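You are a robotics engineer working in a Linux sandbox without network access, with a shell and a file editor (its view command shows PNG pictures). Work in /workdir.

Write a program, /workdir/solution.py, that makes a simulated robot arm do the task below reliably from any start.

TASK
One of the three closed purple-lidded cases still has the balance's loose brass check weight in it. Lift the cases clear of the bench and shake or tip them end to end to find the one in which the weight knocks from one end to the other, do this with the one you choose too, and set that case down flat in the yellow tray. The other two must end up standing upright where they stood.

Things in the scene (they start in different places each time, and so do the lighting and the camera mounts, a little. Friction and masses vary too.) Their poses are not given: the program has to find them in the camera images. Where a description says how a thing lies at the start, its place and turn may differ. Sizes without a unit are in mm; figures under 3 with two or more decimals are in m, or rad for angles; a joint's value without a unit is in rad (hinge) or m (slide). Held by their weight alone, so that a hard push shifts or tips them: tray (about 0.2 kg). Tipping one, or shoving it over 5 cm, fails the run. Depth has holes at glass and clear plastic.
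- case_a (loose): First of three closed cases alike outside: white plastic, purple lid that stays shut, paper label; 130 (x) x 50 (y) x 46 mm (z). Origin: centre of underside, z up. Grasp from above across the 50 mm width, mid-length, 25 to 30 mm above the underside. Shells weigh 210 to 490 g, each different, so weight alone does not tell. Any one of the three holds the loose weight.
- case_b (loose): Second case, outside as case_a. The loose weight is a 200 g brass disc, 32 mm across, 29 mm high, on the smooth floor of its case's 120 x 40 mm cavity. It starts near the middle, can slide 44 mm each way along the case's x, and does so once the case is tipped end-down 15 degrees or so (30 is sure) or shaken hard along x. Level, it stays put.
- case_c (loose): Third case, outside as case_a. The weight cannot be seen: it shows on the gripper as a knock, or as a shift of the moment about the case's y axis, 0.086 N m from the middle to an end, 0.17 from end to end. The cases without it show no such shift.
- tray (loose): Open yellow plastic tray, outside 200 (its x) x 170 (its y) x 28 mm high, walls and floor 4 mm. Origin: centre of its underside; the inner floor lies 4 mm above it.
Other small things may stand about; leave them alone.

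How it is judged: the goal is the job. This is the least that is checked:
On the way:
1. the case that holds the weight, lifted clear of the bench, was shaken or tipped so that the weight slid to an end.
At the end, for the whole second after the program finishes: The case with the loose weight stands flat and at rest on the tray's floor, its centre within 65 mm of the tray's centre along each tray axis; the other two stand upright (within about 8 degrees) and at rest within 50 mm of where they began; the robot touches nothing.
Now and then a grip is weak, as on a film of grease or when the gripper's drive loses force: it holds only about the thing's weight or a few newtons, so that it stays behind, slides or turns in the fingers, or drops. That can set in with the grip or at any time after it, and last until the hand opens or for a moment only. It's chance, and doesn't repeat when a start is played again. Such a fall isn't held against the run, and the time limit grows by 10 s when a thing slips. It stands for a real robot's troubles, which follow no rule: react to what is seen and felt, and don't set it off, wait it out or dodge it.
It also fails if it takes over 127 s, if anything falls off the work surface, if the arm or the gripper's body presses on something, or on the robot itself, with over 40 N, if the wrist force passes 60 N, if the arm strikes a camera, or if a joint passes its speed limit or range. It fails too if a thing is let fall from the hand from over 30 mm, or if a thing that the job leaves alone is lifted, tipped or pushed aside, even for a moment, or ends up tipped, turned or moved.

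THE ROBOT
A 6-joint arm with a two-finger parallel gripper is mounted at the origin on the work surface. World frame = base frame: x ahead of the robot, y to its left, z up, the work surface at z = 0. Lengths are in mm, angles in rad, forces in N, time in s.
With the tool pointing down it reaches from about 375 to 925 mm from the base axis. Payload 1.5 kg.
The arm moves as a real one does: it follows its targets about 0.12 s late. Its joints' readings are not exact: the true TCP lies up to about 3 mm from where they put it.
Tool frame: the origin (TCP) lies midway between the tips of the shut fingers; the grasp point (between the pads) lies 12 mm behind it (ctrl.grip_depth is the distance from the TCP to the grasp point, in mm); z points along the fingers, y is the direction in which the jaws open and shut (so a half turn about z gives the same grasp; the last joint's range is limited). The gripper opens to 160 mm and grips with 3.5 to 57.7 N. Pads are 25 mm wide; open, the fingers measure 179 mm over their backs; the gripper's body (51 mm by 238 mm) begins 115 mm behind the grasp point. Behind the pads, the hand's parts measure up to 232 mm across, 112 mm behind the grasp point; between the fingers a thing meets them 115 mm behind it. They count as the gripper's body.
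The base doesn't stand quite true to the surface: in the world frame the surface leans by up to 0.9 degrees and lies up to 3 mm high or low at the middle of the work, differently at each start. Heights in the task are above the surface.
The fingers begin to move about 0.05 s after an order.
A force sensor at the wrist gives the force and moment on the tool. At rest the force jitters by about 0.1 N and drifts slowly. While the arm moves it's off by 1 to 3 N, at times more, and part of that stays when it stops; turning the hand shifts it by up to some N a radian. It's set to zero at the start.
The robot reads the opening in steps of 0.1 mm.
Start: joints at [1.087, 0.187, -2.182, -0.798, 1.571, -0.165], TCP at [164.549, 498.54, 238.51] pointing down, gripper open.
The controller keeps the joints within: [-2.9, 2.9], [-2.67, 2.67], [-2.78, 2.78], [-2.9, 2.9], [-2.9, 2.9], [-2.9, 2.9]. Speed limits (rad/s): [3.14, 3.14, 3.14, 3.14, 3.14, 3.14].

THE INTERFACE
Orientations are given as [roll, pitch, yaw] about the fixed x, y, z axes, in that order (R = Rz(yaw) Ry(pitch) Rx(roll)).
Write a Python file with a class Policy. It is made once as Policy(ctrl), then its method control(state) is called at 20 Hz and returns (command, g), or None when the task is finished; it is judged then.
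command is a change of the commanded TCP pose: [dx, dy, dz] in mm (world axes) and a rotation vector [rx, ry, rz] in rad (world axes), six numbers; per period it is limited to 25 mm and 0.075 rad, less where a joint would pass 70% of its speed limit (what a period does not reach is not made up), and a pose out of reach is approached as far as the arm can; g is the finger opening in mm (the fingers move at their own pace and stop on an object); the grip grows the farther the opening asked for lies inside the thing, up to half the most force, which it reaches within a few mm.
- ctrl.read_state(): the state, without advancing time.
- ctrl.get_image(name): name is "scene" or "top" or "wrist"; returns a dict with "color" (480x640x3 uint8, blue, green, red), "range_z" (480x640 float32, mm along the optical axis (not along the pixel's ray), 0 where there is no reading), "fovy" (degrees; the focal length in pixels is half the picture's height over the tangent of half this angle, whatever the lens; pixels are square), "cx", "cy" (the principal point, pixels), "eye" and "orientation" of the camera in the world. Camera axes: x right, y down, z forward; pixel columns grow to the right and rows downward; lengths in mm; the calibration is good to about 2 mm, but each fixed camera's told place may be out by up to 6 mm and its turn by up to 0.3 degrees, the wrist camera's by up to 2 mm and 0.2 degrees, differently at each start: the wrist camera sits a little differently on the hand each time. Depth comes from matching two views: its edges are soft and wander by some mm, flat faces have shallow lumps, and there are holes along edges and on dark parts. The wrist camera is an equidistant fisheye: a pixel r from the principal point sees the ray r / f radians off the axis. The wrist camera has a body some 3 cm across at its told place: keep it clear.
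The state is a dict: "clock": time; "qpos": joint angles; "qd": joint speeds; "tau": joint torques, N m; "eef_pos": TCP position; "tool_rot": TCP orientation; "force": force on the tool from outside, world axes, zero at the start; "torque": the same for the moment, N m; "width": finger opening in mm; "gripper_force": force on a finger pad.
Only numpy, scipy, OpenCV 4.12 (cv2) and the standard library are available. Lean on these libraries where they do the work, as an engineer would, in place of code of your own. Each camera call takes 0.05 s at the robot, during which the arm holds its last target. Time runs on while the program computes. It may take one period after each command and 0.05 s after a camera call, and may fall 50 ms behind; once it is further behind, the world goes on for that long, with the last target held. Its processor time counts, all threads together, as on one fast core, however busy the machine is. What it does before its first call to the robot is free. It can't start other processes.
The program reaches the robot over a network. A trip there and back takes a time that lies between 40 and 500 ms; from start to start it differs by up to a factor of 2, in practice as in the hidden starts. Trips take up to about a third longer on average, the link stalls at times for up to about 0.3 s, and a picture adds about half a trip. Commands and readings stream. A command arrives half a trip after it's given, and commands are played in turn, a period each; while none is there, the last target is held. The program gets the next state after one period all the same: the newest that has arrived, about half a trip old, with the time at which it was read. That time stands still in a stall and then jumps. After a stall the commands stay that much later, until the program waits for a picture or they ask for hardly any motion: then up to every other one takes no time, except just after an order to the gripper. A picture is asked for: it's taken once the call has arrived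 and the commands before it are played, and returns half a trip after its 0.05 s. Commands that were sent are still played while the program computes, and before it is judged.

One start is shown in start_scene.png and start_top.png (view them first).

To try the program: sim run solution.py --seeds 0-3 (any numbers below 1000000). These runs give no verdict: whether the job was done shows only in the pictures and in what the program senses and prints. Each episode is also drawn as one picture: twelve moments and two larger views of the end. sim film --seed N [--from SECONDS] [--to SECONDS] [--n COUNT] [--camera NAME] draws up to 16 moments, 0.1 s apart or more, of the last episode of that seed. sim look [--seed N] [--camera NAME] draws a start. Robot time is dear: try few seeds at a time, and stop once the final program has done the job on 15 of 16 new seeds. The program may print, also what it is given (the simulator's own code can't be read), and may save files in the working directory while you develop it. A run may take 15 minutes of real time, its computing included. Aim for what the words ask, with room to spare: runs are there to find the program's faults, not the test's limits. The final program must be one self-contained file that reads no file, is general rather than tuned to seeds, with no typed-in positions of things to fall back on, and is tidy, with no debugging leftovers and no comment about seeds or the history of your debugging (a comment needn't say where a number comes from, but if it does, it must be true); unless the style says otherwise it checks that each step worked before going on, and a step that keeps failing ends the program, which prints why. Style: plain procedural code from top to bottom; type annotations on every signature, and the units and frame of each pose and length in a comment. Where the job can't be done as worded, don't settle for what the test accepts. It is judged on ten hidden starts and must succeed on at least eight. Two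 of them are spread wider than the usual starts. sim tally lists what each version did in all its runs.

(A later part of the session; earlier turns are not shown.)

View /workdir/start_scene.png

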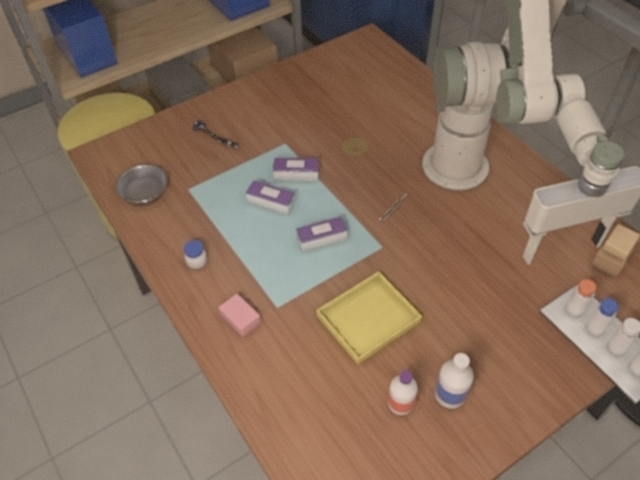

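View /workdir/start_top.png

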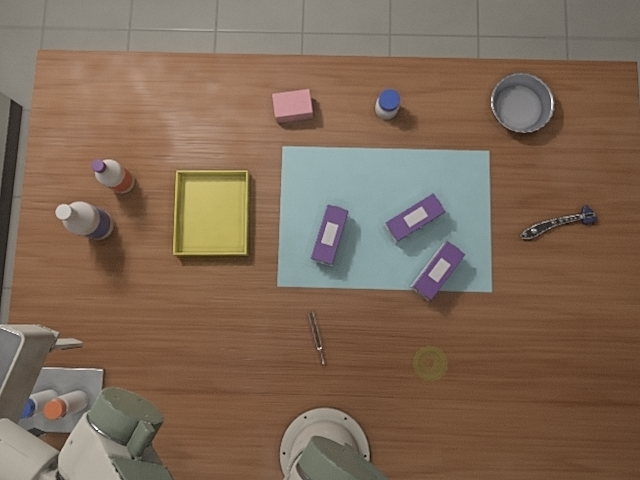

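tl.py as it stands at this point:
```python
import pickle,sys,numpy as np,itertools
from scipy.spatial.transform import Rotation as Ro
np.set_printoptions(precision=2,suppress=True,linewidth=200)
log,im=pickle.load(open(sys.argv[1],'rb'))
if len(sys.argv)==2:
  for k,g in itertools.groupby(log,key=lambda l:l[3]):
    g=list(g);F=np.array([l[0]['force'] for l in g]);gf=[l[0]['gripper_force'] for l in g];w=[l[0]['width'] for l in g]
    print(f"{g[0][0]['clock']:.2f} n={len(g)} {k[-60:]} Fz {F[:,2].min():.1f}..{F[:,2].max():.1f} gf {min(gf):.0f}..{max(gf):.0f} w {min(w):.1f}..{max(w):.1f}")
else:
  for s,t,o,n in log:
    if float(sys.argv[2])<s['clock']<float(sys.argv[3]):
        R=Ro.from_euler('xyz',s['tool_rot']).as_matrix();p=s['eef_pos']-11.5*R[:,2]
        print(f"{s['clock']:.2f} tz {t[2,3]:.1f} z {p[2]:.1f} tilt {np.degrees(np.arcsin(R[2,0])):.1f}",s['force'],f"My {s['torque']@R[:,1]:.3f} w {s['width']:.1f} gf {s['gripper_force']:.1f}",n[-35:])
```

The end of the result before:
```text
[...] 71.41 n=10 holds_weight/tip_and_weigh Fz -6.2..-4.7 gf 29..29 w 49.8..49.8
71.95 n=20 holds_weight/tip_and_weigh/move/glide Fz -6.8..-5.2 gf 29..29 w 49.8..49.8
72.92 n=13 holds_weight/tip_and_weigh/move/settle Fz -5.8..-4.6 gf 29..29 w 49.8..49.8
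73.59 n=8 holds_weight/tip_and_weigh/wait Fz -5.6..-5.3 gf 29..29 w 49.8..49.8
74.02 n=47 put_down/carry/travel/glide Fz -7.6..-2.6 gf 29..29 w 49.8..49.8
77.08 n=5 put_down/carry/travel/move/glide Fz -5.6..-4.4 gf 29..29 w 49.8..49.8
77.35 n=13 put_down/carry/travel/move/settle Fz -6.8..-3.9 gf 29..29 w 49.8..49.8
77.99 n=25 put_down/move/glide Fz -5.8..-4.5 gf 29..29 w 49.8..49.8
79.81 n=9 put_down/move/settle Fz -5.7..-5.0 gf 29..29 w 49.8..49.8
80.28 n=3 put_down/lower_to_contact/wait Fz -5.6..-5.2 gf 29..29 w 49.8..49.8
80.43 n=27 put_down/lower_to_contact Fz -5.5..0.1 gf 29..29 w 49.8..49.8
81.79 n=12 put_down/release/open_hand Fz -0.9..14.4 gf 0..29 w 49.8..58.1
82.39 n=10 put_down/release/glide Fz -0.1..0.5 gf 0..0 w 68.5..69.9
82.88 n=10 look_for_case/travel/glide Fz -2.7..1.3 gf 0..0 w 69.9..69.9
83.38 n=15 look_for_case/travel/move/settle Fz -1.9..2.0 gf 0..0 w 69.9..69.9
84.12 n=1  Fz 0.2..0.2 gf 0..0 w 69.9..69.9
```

```bash
cd /workdir; python3 tl.py data/run_216805558.pkl 53.5 55.8;echo; python3 tl.py data/run_216805558.pkl 26.4 27.6; echo; python3 tl.py data/run_216805558.pkl 62.6 74.1 | awk 'NR%2==0'
```

```text
53.55 tz 28.1 z 31.1 tilt -0.9 [-1.12  0.28 -2.62] My -0.004 w 49.8 gf 28.8 put_down/lower_to_contact
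53.60 tz 27.8 z 30.9 tilt -0.9 [-1.06  0.07 -2.73] My 0.011 w 49.8 gf 28.8 put_down/lower_to_contact
53.65 tz 27.5 z 30.6 tilt -0.9 [-1.17  0.05 -2.66] My 0.004 w 49.8 gf 28.8 put_down/lower_to_contact
53.70 tz 27.2 z 30.3 tilt -0.9 [-1.   -0.09 -2.49] My 0.017 w 49.8 gf 28.8 put_down/lower_to_contact
53.73 tz 26.9 z 30.1 tilt -0.9 [-1.11  0.03 -2.5 ] My -0.003 w 49.8 gf 28.8 put_down/lower_to_contact
53.78 tz 26.6 z 29.8 tilt -0.9 [-1.13 -0.06 -2.55] My 0.003 w 49.8 gf 28.8 put_down/lower_to_contact
53.78 tz 26.3 z 29.8 tilt -0.9 [-1.13 -0.06 -2.55] My 0.003 w 49.8 gf 28.8 put_down/lower_to_contact
53.86 tz 26.0 z 29.3 tilt -0.9 [-0.92 -0.21 -2.52] My 0.014 w 49.8 gf 28.8 put_down/lower_to_contact
53.91 tz 25.7 z 29.0 tilt -0.9 [-1.14 -0.26 -2.33] My 0.007 w 49.8 gf 28.8 put_down/lower_to_contact
53.96 tz 25.4 z 28.7 tilt -0.9 [-0.9  -0.16 -2.58] My 0.002 w 49.8 gf 28.8 put_down/lower_to_contact
54.05 tz 25.1 z 28.2 tilt -0.9 [-1.18 -0.   -2.55] My 0.010 w 49.8 gf 28.8 put_down/lower_to_contact
54.11 tz 24.8 z 27.9 tilt -0.9 [-0.99 -0.32 -2.74] My 0.012 w 49.8 gf 28.8 put_down/lower_to_contact
54.16 tz 24.5 z 27.7 tilt -0.9 [-1.12 -0.21 -2.64] My -0.006 w 49.8 gf 28.8 put_down/lower_to_contact
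54.19 tz 24.2 z 27.6 tilt -0.9 [-0.83 -0.02 -2.8 ] My 0.016 w 49.8 gf 28.8 put_down/lower_to_contact
54.24 tz 23.9 z 27.5 tilt -0.9 [-1.25  0.06 -2.59] My -0.005 w 49.8 gf 28.8 put_down/lower_to_contact
54.29 tz 23.6 z 27.3 tilt -0.9 [-0.95  0.02 -2.52] My 0.010 w 49.8 gf 28.8 put_down/lower_to_contact
54.33 tz 23.6 z 27.1 tilt -0.9 [-1.1   0.14 -0.94] My -0.037 w 49.8 gf 28.8 put_down/lower_to_contact/wait
54.38 tz 23.6 z 27.1 tilt -0.8 [-1.86  0.5   1.79] My -0.288 w 49.8 gf 28.8 put_down/lower_to_contact/wait
54.42 tz 23.6 z 27.1 tilt -0.8 [-3.11  0.84  5.06] My -0.544 w 49.8 gf 28.8 put_down/lower_to_contact/wait
54.48 tz 23.6 z 27.0 tilt -0.8 [-3.64  1.5   8.48] My -0.853 w 49.8 gf 28.8 put_down/lower_to_contact/wait
54.52 tz 23.6 z 27.0 tilt -0.7 [-4.83  1.71 11.24] My -1.116 w 49.8 gf 28.8 put_down/lower_to_contact/wait
54.60 tz 23.6 z 27.0 tilt -0.6 [-6.49  1.48 16.15] My -1.642 w 49.8 gf 28.8 put_down/lower_to_contact/wait
54.65 tz 23.6 z 27.0 tilt -0.6 [-7.45  1.3  19.45] My -1.960 w 49.8 gf 28.9 put_down/lower_to_contact/wait
54.69 tz 23.6 z 27.0 tilt -0.6 [-7.97  1.6  21.86] My -2.197 w 49.8 gf 28.9 put_down/lower_to_contact/wait
54.74 tz 23.6 z 27.0 tilt -0.5 [-8.57  1.38 24.5 ] My -2.422 w 49.8 gf 28.9 put_down/lower_to_contact/wait
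54.80 tz 23.6 z 27.0 tilt -0.4 [-9.59  1.65 27.05] My -2.619 w 49.8 gf 28.9 put_down/lower_to_contact/wait
54.85 tz 23.6 z 27.0 tilt -0.4 [-9.61  1.6  28.21] My -2.542 w 49.8 gf 28.9 put_down/lower_to_contact/wait
54.88 tz 23.6 z 27.0 tilt -0.4 [-9.77  1.73 29.3 ] My -2.668 w 49.8 gf 28.9 put_down/lower_to_contact/wait
54.93 tz 23.6 z 26.9 tilt -0.3 [-10.71   1.95  30.37] My -2.834 w 49.8 gf 28.9 put_down/lower_to_contact/wait
54.98 tz 23.6 z 26.9 tilt -0.3 [-9.86  1.74 28.63] My -2.560 w 49.8 gf 28.9 put_down/lower_to_contact/wait
55.04 tz 23.6 z 26.9 tilt -0.3 [-9.83  1.73 28.83] My -2.563 w 49.8 gf 28.9 put_down/lower_to_contact/wait
55.09 tz 23.6 z 26.9 tilt -0.3 [-9.84  1.8  28.7 ] My -2.576 w 49.8 gf 28.9 put_down/lower_to_contact/wait
55.16 tz 23.6 z 26.9 tilt -0.3 [-9.8   1.84 28.71] My -2.596 w 49.8 gf 28.9 put_down/release/open_hand
55.21 tz 23.6 z 26.9 tilt -0.3 [-9.93  1.74 28.7 ] My -2.579 w 49.8 gf 28.9 put_down/release/open_hand
55.23 tz 23.6 z 26.9 tilt -0.3 [-9.84  1.7  28.69] My -2.589 w 49.8 gf 28.9 put_down/release/open_hand
55.28 tz 23.6 z 26.9 tilt -0.3 [-9.87  1.8  28.8 ] My -2.583 w 49.8 gf 28.9 put_down/release/open_hand
55.33 tz 23.6 z 26.9 tilt -0.3 [-9.67  1.82 28.75] My -2.581 w 49.8 gf 28.9 put_down/release/open_hand
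55.40 tz 23.6 z 26.9 tilt -0.3 [-9.76  1.82 28.7 ] My -2.575 w 49.8 gf 28.9 put_down/release/open_hand
55.45 tz 23.6 z 26.9 tilt -0.3 [-9.77  1.81 28.61] My -2.578 w 49.8 gf 28.9 put_down/release/open_hand
55.49 tz 23.6 z 26.9 tilt -0.3 [-9.94  1.81 28.68] My -2.576 w 49.8 gf 28.9 put_down/release/open_hand
55.54 tz 23.6 z 26.9 tilt -0.3 [-9.93  1.93 28.87] My -2.592 w 49.8 gf 28.9 put_down/release/open_hand
55.57 tz 23.6 z 26.5 tilt -0.4 [-0.49  0.25  3.71] My 0.023 w 50.6 gf 0.0 put_down/release/open_hand
55.58 tz 23.6 z 25.6 tilt -0.6 [-0.08  0.04 -1.63] My 0.026 w 52.2 gf 0.0 put_down/release/open_hand
55.63 tz 23.6 z 24.2 tilt -0.8 [-2.38 -0.06 -2.28] My -0.145 w 59.4 gf 0.0 put_down/release/open_hand
55.73 tz 25.0 z 24.2 tilt -0.8 [-0.86 -0.02  0.02] My 0.023 w 68.5 gf 0.0 put_down/release/glide
55.77 tz 28.9 z 24.0 tilt -0.8 [-1.16  0.11  0.3 ] My -0.035 w 69.5 gf 0.0 put_down/release/glide

26.44 tz 23.6 z 26.8 tilt -0.9 [-0.7  -0.12 -2.58] My -0.015 w 49.8 gf 28.8 put_down/lower_to_contact
26.49 tz 23.3 z 26.5 tilt -0.9 [-0.75 -0.11 -2.76] My -0.017 w 49.8 gf 28.8 put_down/lower_to_contact
26.54 tz 23.0 z 26.2 tilt -0.9 [-0.77 -0.12 -2.75] My 0.006 w 49.8 gf 28.8 put_down/lower_to_contact
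26.59 tz 22.7 z 25.9 tilt -0.9 [-0.87  0.11 -2.61] My -0.006 w 49.8 gf 28.8 put_down/lower_to_contact
26.63 tz 22.4 z 25.7 tilt -0.9 [-0.85 -0.04 -2.45] My -0.005 w 49.8 gf 28.8 put_down/lower_to_contact
26.65 tz 22.1 z 25.6 tilt -0.9 [-0.76 -0.18 -2.21] My -0.009 w 49.8 gf 28.8 put_down/lower_to_contact
26.70 tz 21.8 z 25.3 tilt -0.9 [-0.83 -0.05 -2.39] My 0.001 w 49.8 gf 28.8 put_down/lower_to_contact
26.77 tz 21.5 z 24.9 tilt -0.8 [-1.32 -0.18 -0.85] My -0.040 w 49.8 gf 28.8 put_down/lower_to_contact
26.80 tz 21.2 z 24.9 tilt -0.8 [-1.61 -0.32 -0.83] My -0.113 w 49.8 gf 28.8 put_down/lower_to_contact
26.80 tz 20.9 z 24.9 tilt -0.8 [-1.61 -0.32 -0.83] My -0.113 w 49.8 gf 28.8 put_down/lower_to_contact
26.94 tz 24.9 z 24.9 tilt -0.7 [-2.83  0.22  4.2 ] My -0.611 w 49.8 gf 28.8 put_down/lower_to_contact
26.98 tz 24.9 z 24.8 tilt -0.7 [-3.45  0.3   6.43] My -0.803 w 49.8 gf 28.8 put_down/release/open_hand
27.03 tz 24.9 z 24.8 tilt -0.6 [-4.06  0.54  8.83] My -1.051 w 49.8 gf 28.8 put_down/release/open_hand
27.08 tz 24.9 z 24.8 tilt -0.6 [-4.43  0.07 10.59] My -1.240 w 49.8 gf 28.8 put_down/release/open_hand
27.12 tz 24.9 z 24.8 tilt -0.5 [-4.87 -0.21 12.07] My -1.393 w 49.8 gf 28.8 put_down/release/open_hand
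27.18 tz 24.9 z 24.8 tilt -0.5 [-4.98 -0.2  12.72] My -1.474 w 49.8 gf 28.8 put_down/release/open_hand
27.21 tz 24.9 z 24.8 tilt -0.5 [-5.39 -0.45 13.25] My -1.584 w 49.8 gf 28.8 put_down/release/open_hand
27.22 tz 24.9 z 24.8 tilt -0.5 [-5.35 -0.47 13.61] My -1.616 w 49.8 gf 28.8 put_down/release/open_hand
27.27 tz 24.9 z 24.8 tilt -0.5 [-6.05 -0.41 15.11] My -1.786 w 49.8 gf 28.8 put_down/release/open_hand
27.32 tz 24.9 z 24.8 tilt -0.4 [-6.52 -0.64 17.12] My -1.955 w 49.8 gf 28.8 put_down/release/open_hand
27.45 tz 24.9 z 24.8 tilt -0.3 [-7.26 -0.6  19.98] My -2.110 w 49.8 gf 28.9 put_down/release/open_hand
27.50 tz 24.9 z 24.8 tilt -0.3 [-2.14 -0.29 11.7 ] My -0.752 w 49.8 gf 28.8 put_down/release/open_hand
27.55 tz 24.9 z 24.2 tilt -0.6 [-0.24 -0.44 -0.37] My 0.004 w 53.2 gf 0.0 put_down/release/open_hand
27.57 tz 24.9 z 24.0 tilt -0.8 [-2.32 -0.37 -1.12] My -0.189 w 56.7 gf 0.0 put_down/release/open_hand

62.72 tz 25.1 z 25.6 tilt -0.5 [-0.13 -0.18  0.2 ] My 0.012 w 66.7 gf 0.0 pick_up/close_hand
62.83 tz 25.1 z 25.6 tilt -0.5 [ 0.03 -1.09  0.11] My -0.168 w 49.8 gf 28.8 pick_up/close_hand/wait
62.92 tz 25.1 z 25.6 tilt -0.5 [ 0.32 -1.05  0.62] My -0.091 w 49.8 gf 28.8 pick_up/close_hand/wait
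62.99 tz 25.1 z 25.6 tilt -0.5 [-0.09 -0.56  1.99] My -0.097 w 49.8 gf 28.8 pick_up/close_hand/wait
63.11 tz 25.1 z 25.6 tilt -0.5 [-0.45 -0.53  2.42] My -0.147 w 49.8 gf 28.8 pick_up/close_hand/wait
63.18 tz 25.1 z 25.6 tilt -0.5 [-0.89 -0.54  2.98] My -0.184 w 49.8 gf 28.8 pick_up/close_hand/wait
63.33 tz 27.5 z 25.6 tilt -0.5 [-0.57 -0.44  3.66] My -0.182 w 49.8 gf 28.8 pick_up/move/glide
63.42 tz 34.5 z 25.6 tilt -0.5 [-0.74 -0.63  3.83] My -0.190 w 49.8 gf 28.8 pick_up/move/glide
63.52 tz 44.5 z 25.6 tilt -0.5 [-0.31 -0.82  4.15] My -0.171 w 49.8 gf 28.8 pick_up/move/glide
63.62 tz 55.6 z 25.6 tilt -0.5 [-0.3  -0.73  4.42] My -0.167 w 49.8 gf 28.8 pick_up/move/glide
63.72 tz 65.7 z 25.6 tilt -0.5 [ 0.74 -1.06  4.62] My -0.063 w 49.8 gf 28.8 pick_up/move/glide
63.81 tz 72.6 z 25.7 tilt -0.6 [ 0.86 -0.47 -0.96] My 0.119 w 49.8 gf 28.8 pick_up/move/glide
63.92 tz 75.1 z 26.1 tilt -0.7 [ 0.42 -0.15 -6.02] My 0.090 w 49.8 gf 28.8 pick_up/move/glide
64.03 tz 75.1 z 33.1 tilt -0.8 [-0.46  0.86 -6.96] My -0.030 w 49.8 gf 28.8 pick_up/move/settle
64.11 tz 75.1 z 44.2 tilt -0.6 [ 0.05  0.41 -5.02] My -0.002 w 49.8 gf 28.8 pick_up/move/settle
64.22 tz 75.1 z 57.9 tilt -0.5 [-0.65 -0.42 -4.71] My 0.019 w 49.8 gf 28.8 pick_up/move/settle
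64.31 tz 75.1 z 67.2 tilt -0.5 [-0.38 -0.62 -4.6 ] My -0.031 w 49.8 gf 28.8 pick_up/move/settle
64.42 tz 75.1 z 74.2 tilt -0.5 [-0.56  0.18 -3.99] My 0.005 w 49.8 gf 28.8 pick_up/move/settle
64.52 tz 75.1 z 75.5 tilt -0.5 [-0.15 -0.2  -4.63] My -0.014 w 49.8 gf 28.8 pick_up/move/settle
64.62 tz 76.6 z 74.6 tilt -0.6 [-0.97  0.14 -5.64] My -0.062 w 49.8 gf 28.8 holds_weight/carry/travel/glide
65.42 tz 85.2 z 74.9 tilt -0.5 [-0.21 -0.01 -5.57] My -0.007 w 49.8 gf 28.8 holds_weight/carry/travel/glide
65.51 tz 90.6 z 74.9 tilt -0.5 [-0.2   0.08 -5.37] My -0.011 w 49.8 gf 28.8 holds_weight/carry/travel/glide
65.59 tz 90.6 z 75.0 tilt -0.5 [-0.38  0.28 -5.41] My -0.004 w 49.8 gf 28.8 holds_weight/carry/travel/glide
65.69 tz 90.6 z 75.0 tilt -0.5 [-0.36  0.28 -5.48] My 0.006 w 49.8 gf 28.8 holds_weight/carry/travel/glide
65.81 tz 90.7 z 75.3 tilt -0.6 [-0.02  0.13 -6.59] My 0.050 w 49.8 gf 28.8 holds_weight/carry/travel/glide
65.91 tz 89.2 z 81.4 tilt -0.6 [-1.18  0.15 -7.17] My -0.037 w 49.8 gf 28.8 olds_weight/carry/travel/move/glide
66.01 tz 80.8 z 91.6 tilt -0.4 [ 0.54 -0.93 -2.95] My 0.047 w 49.8 gf 28.8 olds_weight/carry/travel/move/glide
66.09 tz 75.6 z 93.3 tilt -0.4 [-0.51 -2.29 -4.14] My -0.186 w 49.8 gf 28.8 olds_weight/carry/travel/move/glide
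66.16 tz 75.6 z 91.8 tilt -0.4 [-0.28 -0.38 -5.13] My 0.012 w 49.8 gf 28.8 lds_weight/carry/travel/move/settle
66.32 tz 75.6 z 89.7 tilt -0.5 [-0.16  1.92 -4.87] My 0.198 w 49.8 gf 28.8 lds_weight/carry/travel/move/settle
66.41 tz 75.6 z 89.9 tilt -0.5 [-0.81  1.49 -5.34] My 0.103 w 49.8 gf 28.8 lds_weight/carry/travel/move/settle
66.49 tz 75.6 z 89.1 tilt -0.4 [ 0.19 -0.63 -2.96] My 0.013 w 49.8 gf 28.8 lds_weight/carry/travel/move/settle
66.59 tz 75.6 z 80.3 tilt -0.5 [ 0.16 -0.1  -5.19] My 0.024 w 49.8 gf 28.8 lds_weight/carry/travel/move/settle
66.67 tz 75.6 z 73.7 tilt -0.7 [-1.33  0.03 -7.78] My -0.104 w 49.8 gf 28.8 lds_weight/carry/travel/move/settle
66.81 tz 75.6 z 75.1 tilt -0.5 [ 0.26 -0.3  -4.54] My 0.068 w 49.8 gf 28.8 lds_weight/carry/travel/move/settle
66.92 tz 75.6 z 75.1 tilt -0.6 [-1.1  -0.37 -5.99] My -0.030 w 49.8 gf 28.8 holds_weight/tip_and_weigh/glide
67.01 tz 75.6 z 75.7 tilt -0.5 [-0.4  -0.47 -4.88] My -0.014 w 49.8 gf 28.8 holds_weight/tip_and_weigh/glide
67.08 tz 75.6 z 75.6 tilt -0.5 [-0.71 -0.12 -5.46] My -0.029 w 49.8 gf 28.8 holds_weight/tip_and_weigh/glide
67.19 tz 75.6 z 75.7 tilt -0.5 [-0.23 -0.21 -5.16] My -0.002 w 49.8 gf 28.8 holds_weight/tip_and_weigh/glide
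67.28 tz 75.6 z 75.7 tilt -0.5 [-0.58 -0.05 -5.05] My 0.003 w 49.8 gf 28.8 holds_weight/tip_and_weigh/glide
67.33 tz 75.6 z 75.6 tilt -0.6 [-0.36  0.17 -5.1 ] My 0.090 w 49.8 gf 28.8 holds_weight/tip_and_weigh/glide
67.51 tz 75.6 z 75.0 tilt -3.2 [-0.49  0.22 -5.21] My 0.113 w 49.8 gf 28.8 holds_weight/tip_and_weigh/glide
67.59 tz 75.6 z 75.0 tilt -5.7 [-0.97 -0.25 -5.64] My 0.153 w 49.8 gf 28.8 holds_weight/tip_and_weigh/glide
67.70 tz 75.6 z 75.1 tilt -10.0 [-0.42  0.02 -5.05] My 0.417 w 49.8 gf 28.8 holds_weight/tip_and_weigh/glide
67.82 tz 75.6 z 76.0 tilt -15.2 [ 0.24  0.56 -4.88] My 0.741 w 49.8 gf 28.8 holds_weight/tip_and_weigh/glide
67.92 tz 75.6 z 76.2 tilt -19.9 [-0.02 -0.7  -4.33] My 0.765 w 49.8 gf 28.8 holds_weight/tip_and_weigh
68.01 tz 75.6 z 75.8 tilt -24.0 [-0.28  0.42 -5.18] My 0.974 w 49.8 gf 28.8 holds_weight/tip_and_weigh
68.09 tz 75.6 z 75.7 tilt -27.2 [  3.45  -7.34 -12.59] My 2.514 w 49.8 gf 28.6 holds_weight/tip_and_weigh
68.19 tz 75.6 z 75.5 tilt -30.1 [ 0.43  0.59 -5.24] My 1.258 w 49.8 gf 28.8 holds_weight/tip_and_weigh
68.30 tz 75.6 z 75.2 tilt -31.7 [ 0.55  0.77 -5.88] My 1.415 w 49.8 gf 28.8 holds_weight/tip_and_weigh
68.42 tz 75.6 z 75.4 tilt -32.3 [ 0.32  0.04 -5.4 ] My 1.292 w 49.8 gf 28.8 lds_weight/tip_and_weigh/move/glide
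68.50 tz 75.6 z 75.4 tilt -32.4 [ 0.1   0.21 -5.14] My 1.331 w 49.8 gf 28.8 lds_weight/tip_and_weigh/move/glide
68.62 tz 75.6 z 75.6 tilt -32.5 [-0.   -0.11 -5.28] My 1.300 w 49.8 gf 28.8 lds_weight/tip_and_weigh/move/glide
68.69 tz 75.6 z 75.8 tilt -32.5 [-0.04  0.   -5.08] My 1.325 w 49.8 gf 28.8 lds_weight/tip_and_weigh/move/glide
68.78 tz 75.6 z 75.7 tilt -32.5 [-0.36 -0.05 -5.08] My 1.329 w 49.8 gf 28.8 lds_weight/tip_and_weigh/move/glide
68.88 tz 75.6 z 75.6 tilt -32.5 [-1.09 -0.48 -5.04] My 1.237 w 49.8 gf 28.8 lds_weight/tip_and_weigh/move/glide
68.97 tz 75.6 z 75.1 tilt -31.5 [ 0.56  1.13 -5.16] My 1.435 w 49.8 gf 28.8 lds_weight/tip_and_weigh/move/glide
69.08 tz 75.6 z 74.9 tilt -29.0 [ 0.21  0.11 -5.47] My 1.221 w 49.8 gf 28.8 lds_weight/tip_and_weigh/move/glide
69.22 tz 75.6 z 75.3 tilt -24.1 [ 0.08  0.47 -5.29] My 1.014 w 49.8 gf 28.8 lds_weight/tip_and_weigh/move/glide
69.28 tz 75.6 z 75.4 tilt -21.5 [-0.31 -0.26 -5.21] My 0.895 w 49.8 gf 28.8 lds_weight/tip_and_weigh/move/glide
69.42 tz 75.6 z 75.6 tilt -14.7 [-0.66  0.03 -5.12] My 0.562 w 49.8 gf 28.8 ds_weight/tip_and_weigh/move/settle
69.51 tz 75.6 z 75.6 tilt -10.5 [-0.85  0.29 -5.14] My 0.368 w 49.8 gf 28.8 ds_weight/tip_and_weigh/move/settle
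69.59 tz 75.6 z 75.7 tilt -7.0 [-1.32 -0.63 -5.61] My 0.173 w 49.8 gf 28.8 ds_weight/tip_and_weigh/move/settle
69.69 tz 75.6 z 76.3 tilt -3.8 [-0.45 -0.32 -4.89] My 0.058 w 49.8 gf 28.8 ds_weight/tip_and_weigh/move/settle
69.78 tz 75.6 z 76.1 tilt -2.1 [-0.92 -0.04 -5.15] My -0.055 w 49.8 gf 28.8 ds_weight/tip_and_weigh/move/settle
69.91 tz 75.6 z 76.0 tilt -0.9 [-1.24 -0.12 -5.45] My -0.092 w 49.8 gf 28.8 ds_weight/tip_and_weigh/move/settle
70.01 tz 75.6 z 76.4 tilt -0.6 [-0.04  0.15 -5.16] My -0.013 w 49.8 gf 28.8 holds_weight/tip_and_weigh/wait
70.08 tz 75.6 z 76.3 tilt -0.6 [-0.24 -0.42 -5.22] My -0.113 w 49.8 gf 28.8 holds_weight/tip_and_weigh/wait
70.18 tz 75.6 z 75.9 tilt -0.6 [-0.04 -0.05 -5.4 ] My -0.057 w 49.8 gf 28.8 holds_weight/tip_and_weigh/wait
70.30 tz 75.6 z 75.8 tilt -0.6 [-0.21 -0.18 -5.23] My -0.085 w 49.8 gf 28.8 holds_weight/tip_and_weigh/wait
70.38 tz 75.6 z 75.8 tilt -0.6 [-0.36 -0.17 -5.25] My -0.079 w 49.8 gf 28.8 holds_weight/tip_and_weigh/wait
70.47 tz 75.6 z 75.7 tilt -0.6 [-0.36 -0.13 -5.39] My -0.079 w 49.8 gf 28.8 holds_weight/tip_and_weigh/glide
70.59 tz 75.6 z 75.7 tilt -0.5 [-0.17 -0.15 -5.48] My -0.089 w 49.8 gf 28.8 holds_weight/tip_and_weigh/glide
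70.71 tz 75.6 z 75.7 tilt -0.5 [-0.37 -0.15 -5.62] My -0.103 w 49.8 gf 28.8 holds_weight/tip_and_weigh/glide
70.76 tz 75.6 z 75.7 tilt -0.5 [-0.2  -0.18 -5.46] My -0.093 w 49.8 gf 28.8 holds_weight/tip_and_weigh/glide
70.91 tz 75.6 z 75.7 tilt -0.5 [-0.45 -0.25 -5.6 ] My -0.115 w 49.8 gf 28.8 holds_weight/tip_and_weigh/glide
70.96 tz 75.6 z 75.8 tilt -0.4 [-0.05 -0.38 -5.66] My -0.112 w 49.8 gf 28.8 holds_weight/tip_and_weigh/glide
71.05 tz 75.6 z 76.4 tilt 0.6 [ 0.04  0.33 -4.98] My -0.050 w 49.8 gf 28.8 holds_weight/tip_and_weigh/glide
71.21 tz 75.6 z 76.4 tilt 4.7 [-0.32 -0.62 -5.78] My -0.315 w 49.8 gf 28.8 holds_weight/tip_and_weigh/glide
71.30 tz 75.6 z 76.3 tilt 8.3 [-0.53 -0.47 -4.98] My -0.457 w 49.8 gf 28.8 holds_weight/tip_and_weigh/glide
71.36 tz 75.6 z 76.2 tilt 10.9 [-0.69 -0.12 -5.02] My -0.604 w 49.8 gf 28.8 holds_weight/tip_and_weigh/glide
71.50 tz 75.6 z 75.7 tilt 17.6 [-0.27  0.39 -5.29] My -0.877 w 49.8 gf 28.8 holds_weight/tip_and_weigh
71.58 tz 75.6 z 75.3 tilt 21.5 [-0.13 -0.25 -5.41] My -1.014 w 49.8 gf 28.8 holds_weight/tip_and_weigh
71.69 tz 75.6 z 74.7 tilt 25.8 [-0.33 -0.81 -5.21] My -1.101 w 49.8 gf 28.8 holds_weight/tip_and_weigh
71.81 tz 75.6 z 73.6 tilt 28.9 [-3.03 -3.52 -6.  ] My -1.961 w 49.8 gf 28.8 holds_weight/tip_and_weigh
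71.90 tz 75.6 z 73.6 tilt 30.6 [-0.51 -0.54 -5.69] My -1.328 w 49.8 gf 28.8 holds_weight/tip_and_weigh
72.01 tz 75.6 z 75.0 tilt 31.1 [-0.34 -0.76 -6.1 ] My -1.400 w 49.8 gf 28.8 lds_weight/tip_and_weigh/move/glide
72.07 tz 75.6 z 75.7 tilt 31.3 [ 0.1   0.04 -5.16] My -1.183 w 49.8 gf 28.8 lds_weight/tip_and_weigh/move/glide
72.20 tz 75.6 z 75.5 tilt 31.4 [-0.73 -0.44 -5.69] My -1.335 w 49.8 gf 28.8 lds_weight/tip_and_weigh/move/glide
72.31 tz 75.6 z 75.5 tilt 31.4 [-0.73 -0.52 -5.71] My -1.381 w 49.8 gf 28.8 lds_weight/tip_and_weigh/move/glide
72.40 tz 75.6 z 75.6 tilt 31.4 [-0.74 -0.39 -5.67] My -1.322 w 49.8 gf 28.8 lds_weight/tip_and_weigh/move/glide
72.47 tz 75.6 z 75.6 tilt 31.3 [-1.07 -0.29 -5.52] My -1.296 w 49.8 gf 28.8 lds_weight/tip_and_weigh/move/glide
72.61 tz 75.6 z 74.1 tilt 29.6 [-1.34 -0.3  -6.83] My -1.376 w 49.8 gf 28.8 lds_weight/tip_and_weigh/move/glide
72.67 tz 75.6 z 74.3 tilt 27.9 [-0.66 -0.56 -6.19] My -1.212 w 49.8 gf 28.8 lds_weight/tip_and_weigh/move/glide
72.74 tz 75.6 z 74.5 tilt 25.7 [-0.59 -0.11 -5.32] My -1.124 w 49.8 gf 28.8 lds_weight/tip_and_weigh/move/glide
72.89 tz 75.6 z 75.1 tilt 19.3 [-1.01 -0.73 -5.4 ] My -0.847 w 49.8 gf 28.8 lds_weight/tip_and_weigh/move/glide
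72.97 tz 75.6 z 75.4 tilt 15.7 [-0.29 -0.87 -5.54] My -0.679 w 49.8 gf 28.8 ds_weight/tip_and_weigh/move/settle
73.10 tz 75.6 z 75.9 tilt 9.5 [-0.26 -0.23 -4.61] My -0.364 w 49.8 gf 28.8 ds_weight/tip_and_weigh/move/settle
73.16 tz 75.6 z 76.0 tilt 7.0 [-0.76  0.15 -5.76] My -0.257 w 49.8 gf 28.8 ds_weight/tip_and_weigh/move/settle
73.30 tz 75.6 z 76.1 tilt 2.4 [ 0.4   0.17 -5.42] My 0.003 w 49.8 gf 28.8 ds_weight/tip_and_weigh/move/settle
73.38 tz 75.6 z 76.1 tilt 0.8 [ 0.31  0.57 -5.39] My 0.112 w 49.8 gf 28.8 ds_weight/tip_and_weigh/move/settle
73.52 tz 75.6 z 75.6 tilt -0.2 [-0.05 -0.36 -5.81] My 0.053 w 49.8 gf 28.8 ds_weight/tip_and_weigh/move/settle
73.59 tz 75.6 z 75.4 tilt -0.4 [-0.59 -0.32 -5.58] My 0.001 w 49.8 gf 28.8 holds_weight/tip_and_weigh/wait
73.69 tz 75.6 z 75.6 tilt -0.4 [-0.17 -0.15 -5.45] My 0.071 w 49.8 gf 28.8 holds_weight/tip_and_weigh/wait
73.80 tz 75.6 z 75.8 tilt -0.4 [ 0.   -0.12 -5.47] My 0.108 w 49.8 gf 28.8 holds_weight/tip_and_weigh/wait
73.89 tz 75.6 z 75.9 tilt -0.5 [-0.35 -0.21 -5.34] My 0.069 w 49.8 gf 28.8 holds_weight/tip_and_weigh/wait
74.02 tz 77.1 z 75.8 tilt -0.5 [-0.16 -0.03 -5.3 ] My 0.082 w 49.8 gf 28.8 put_down/carry/travel/glide
```

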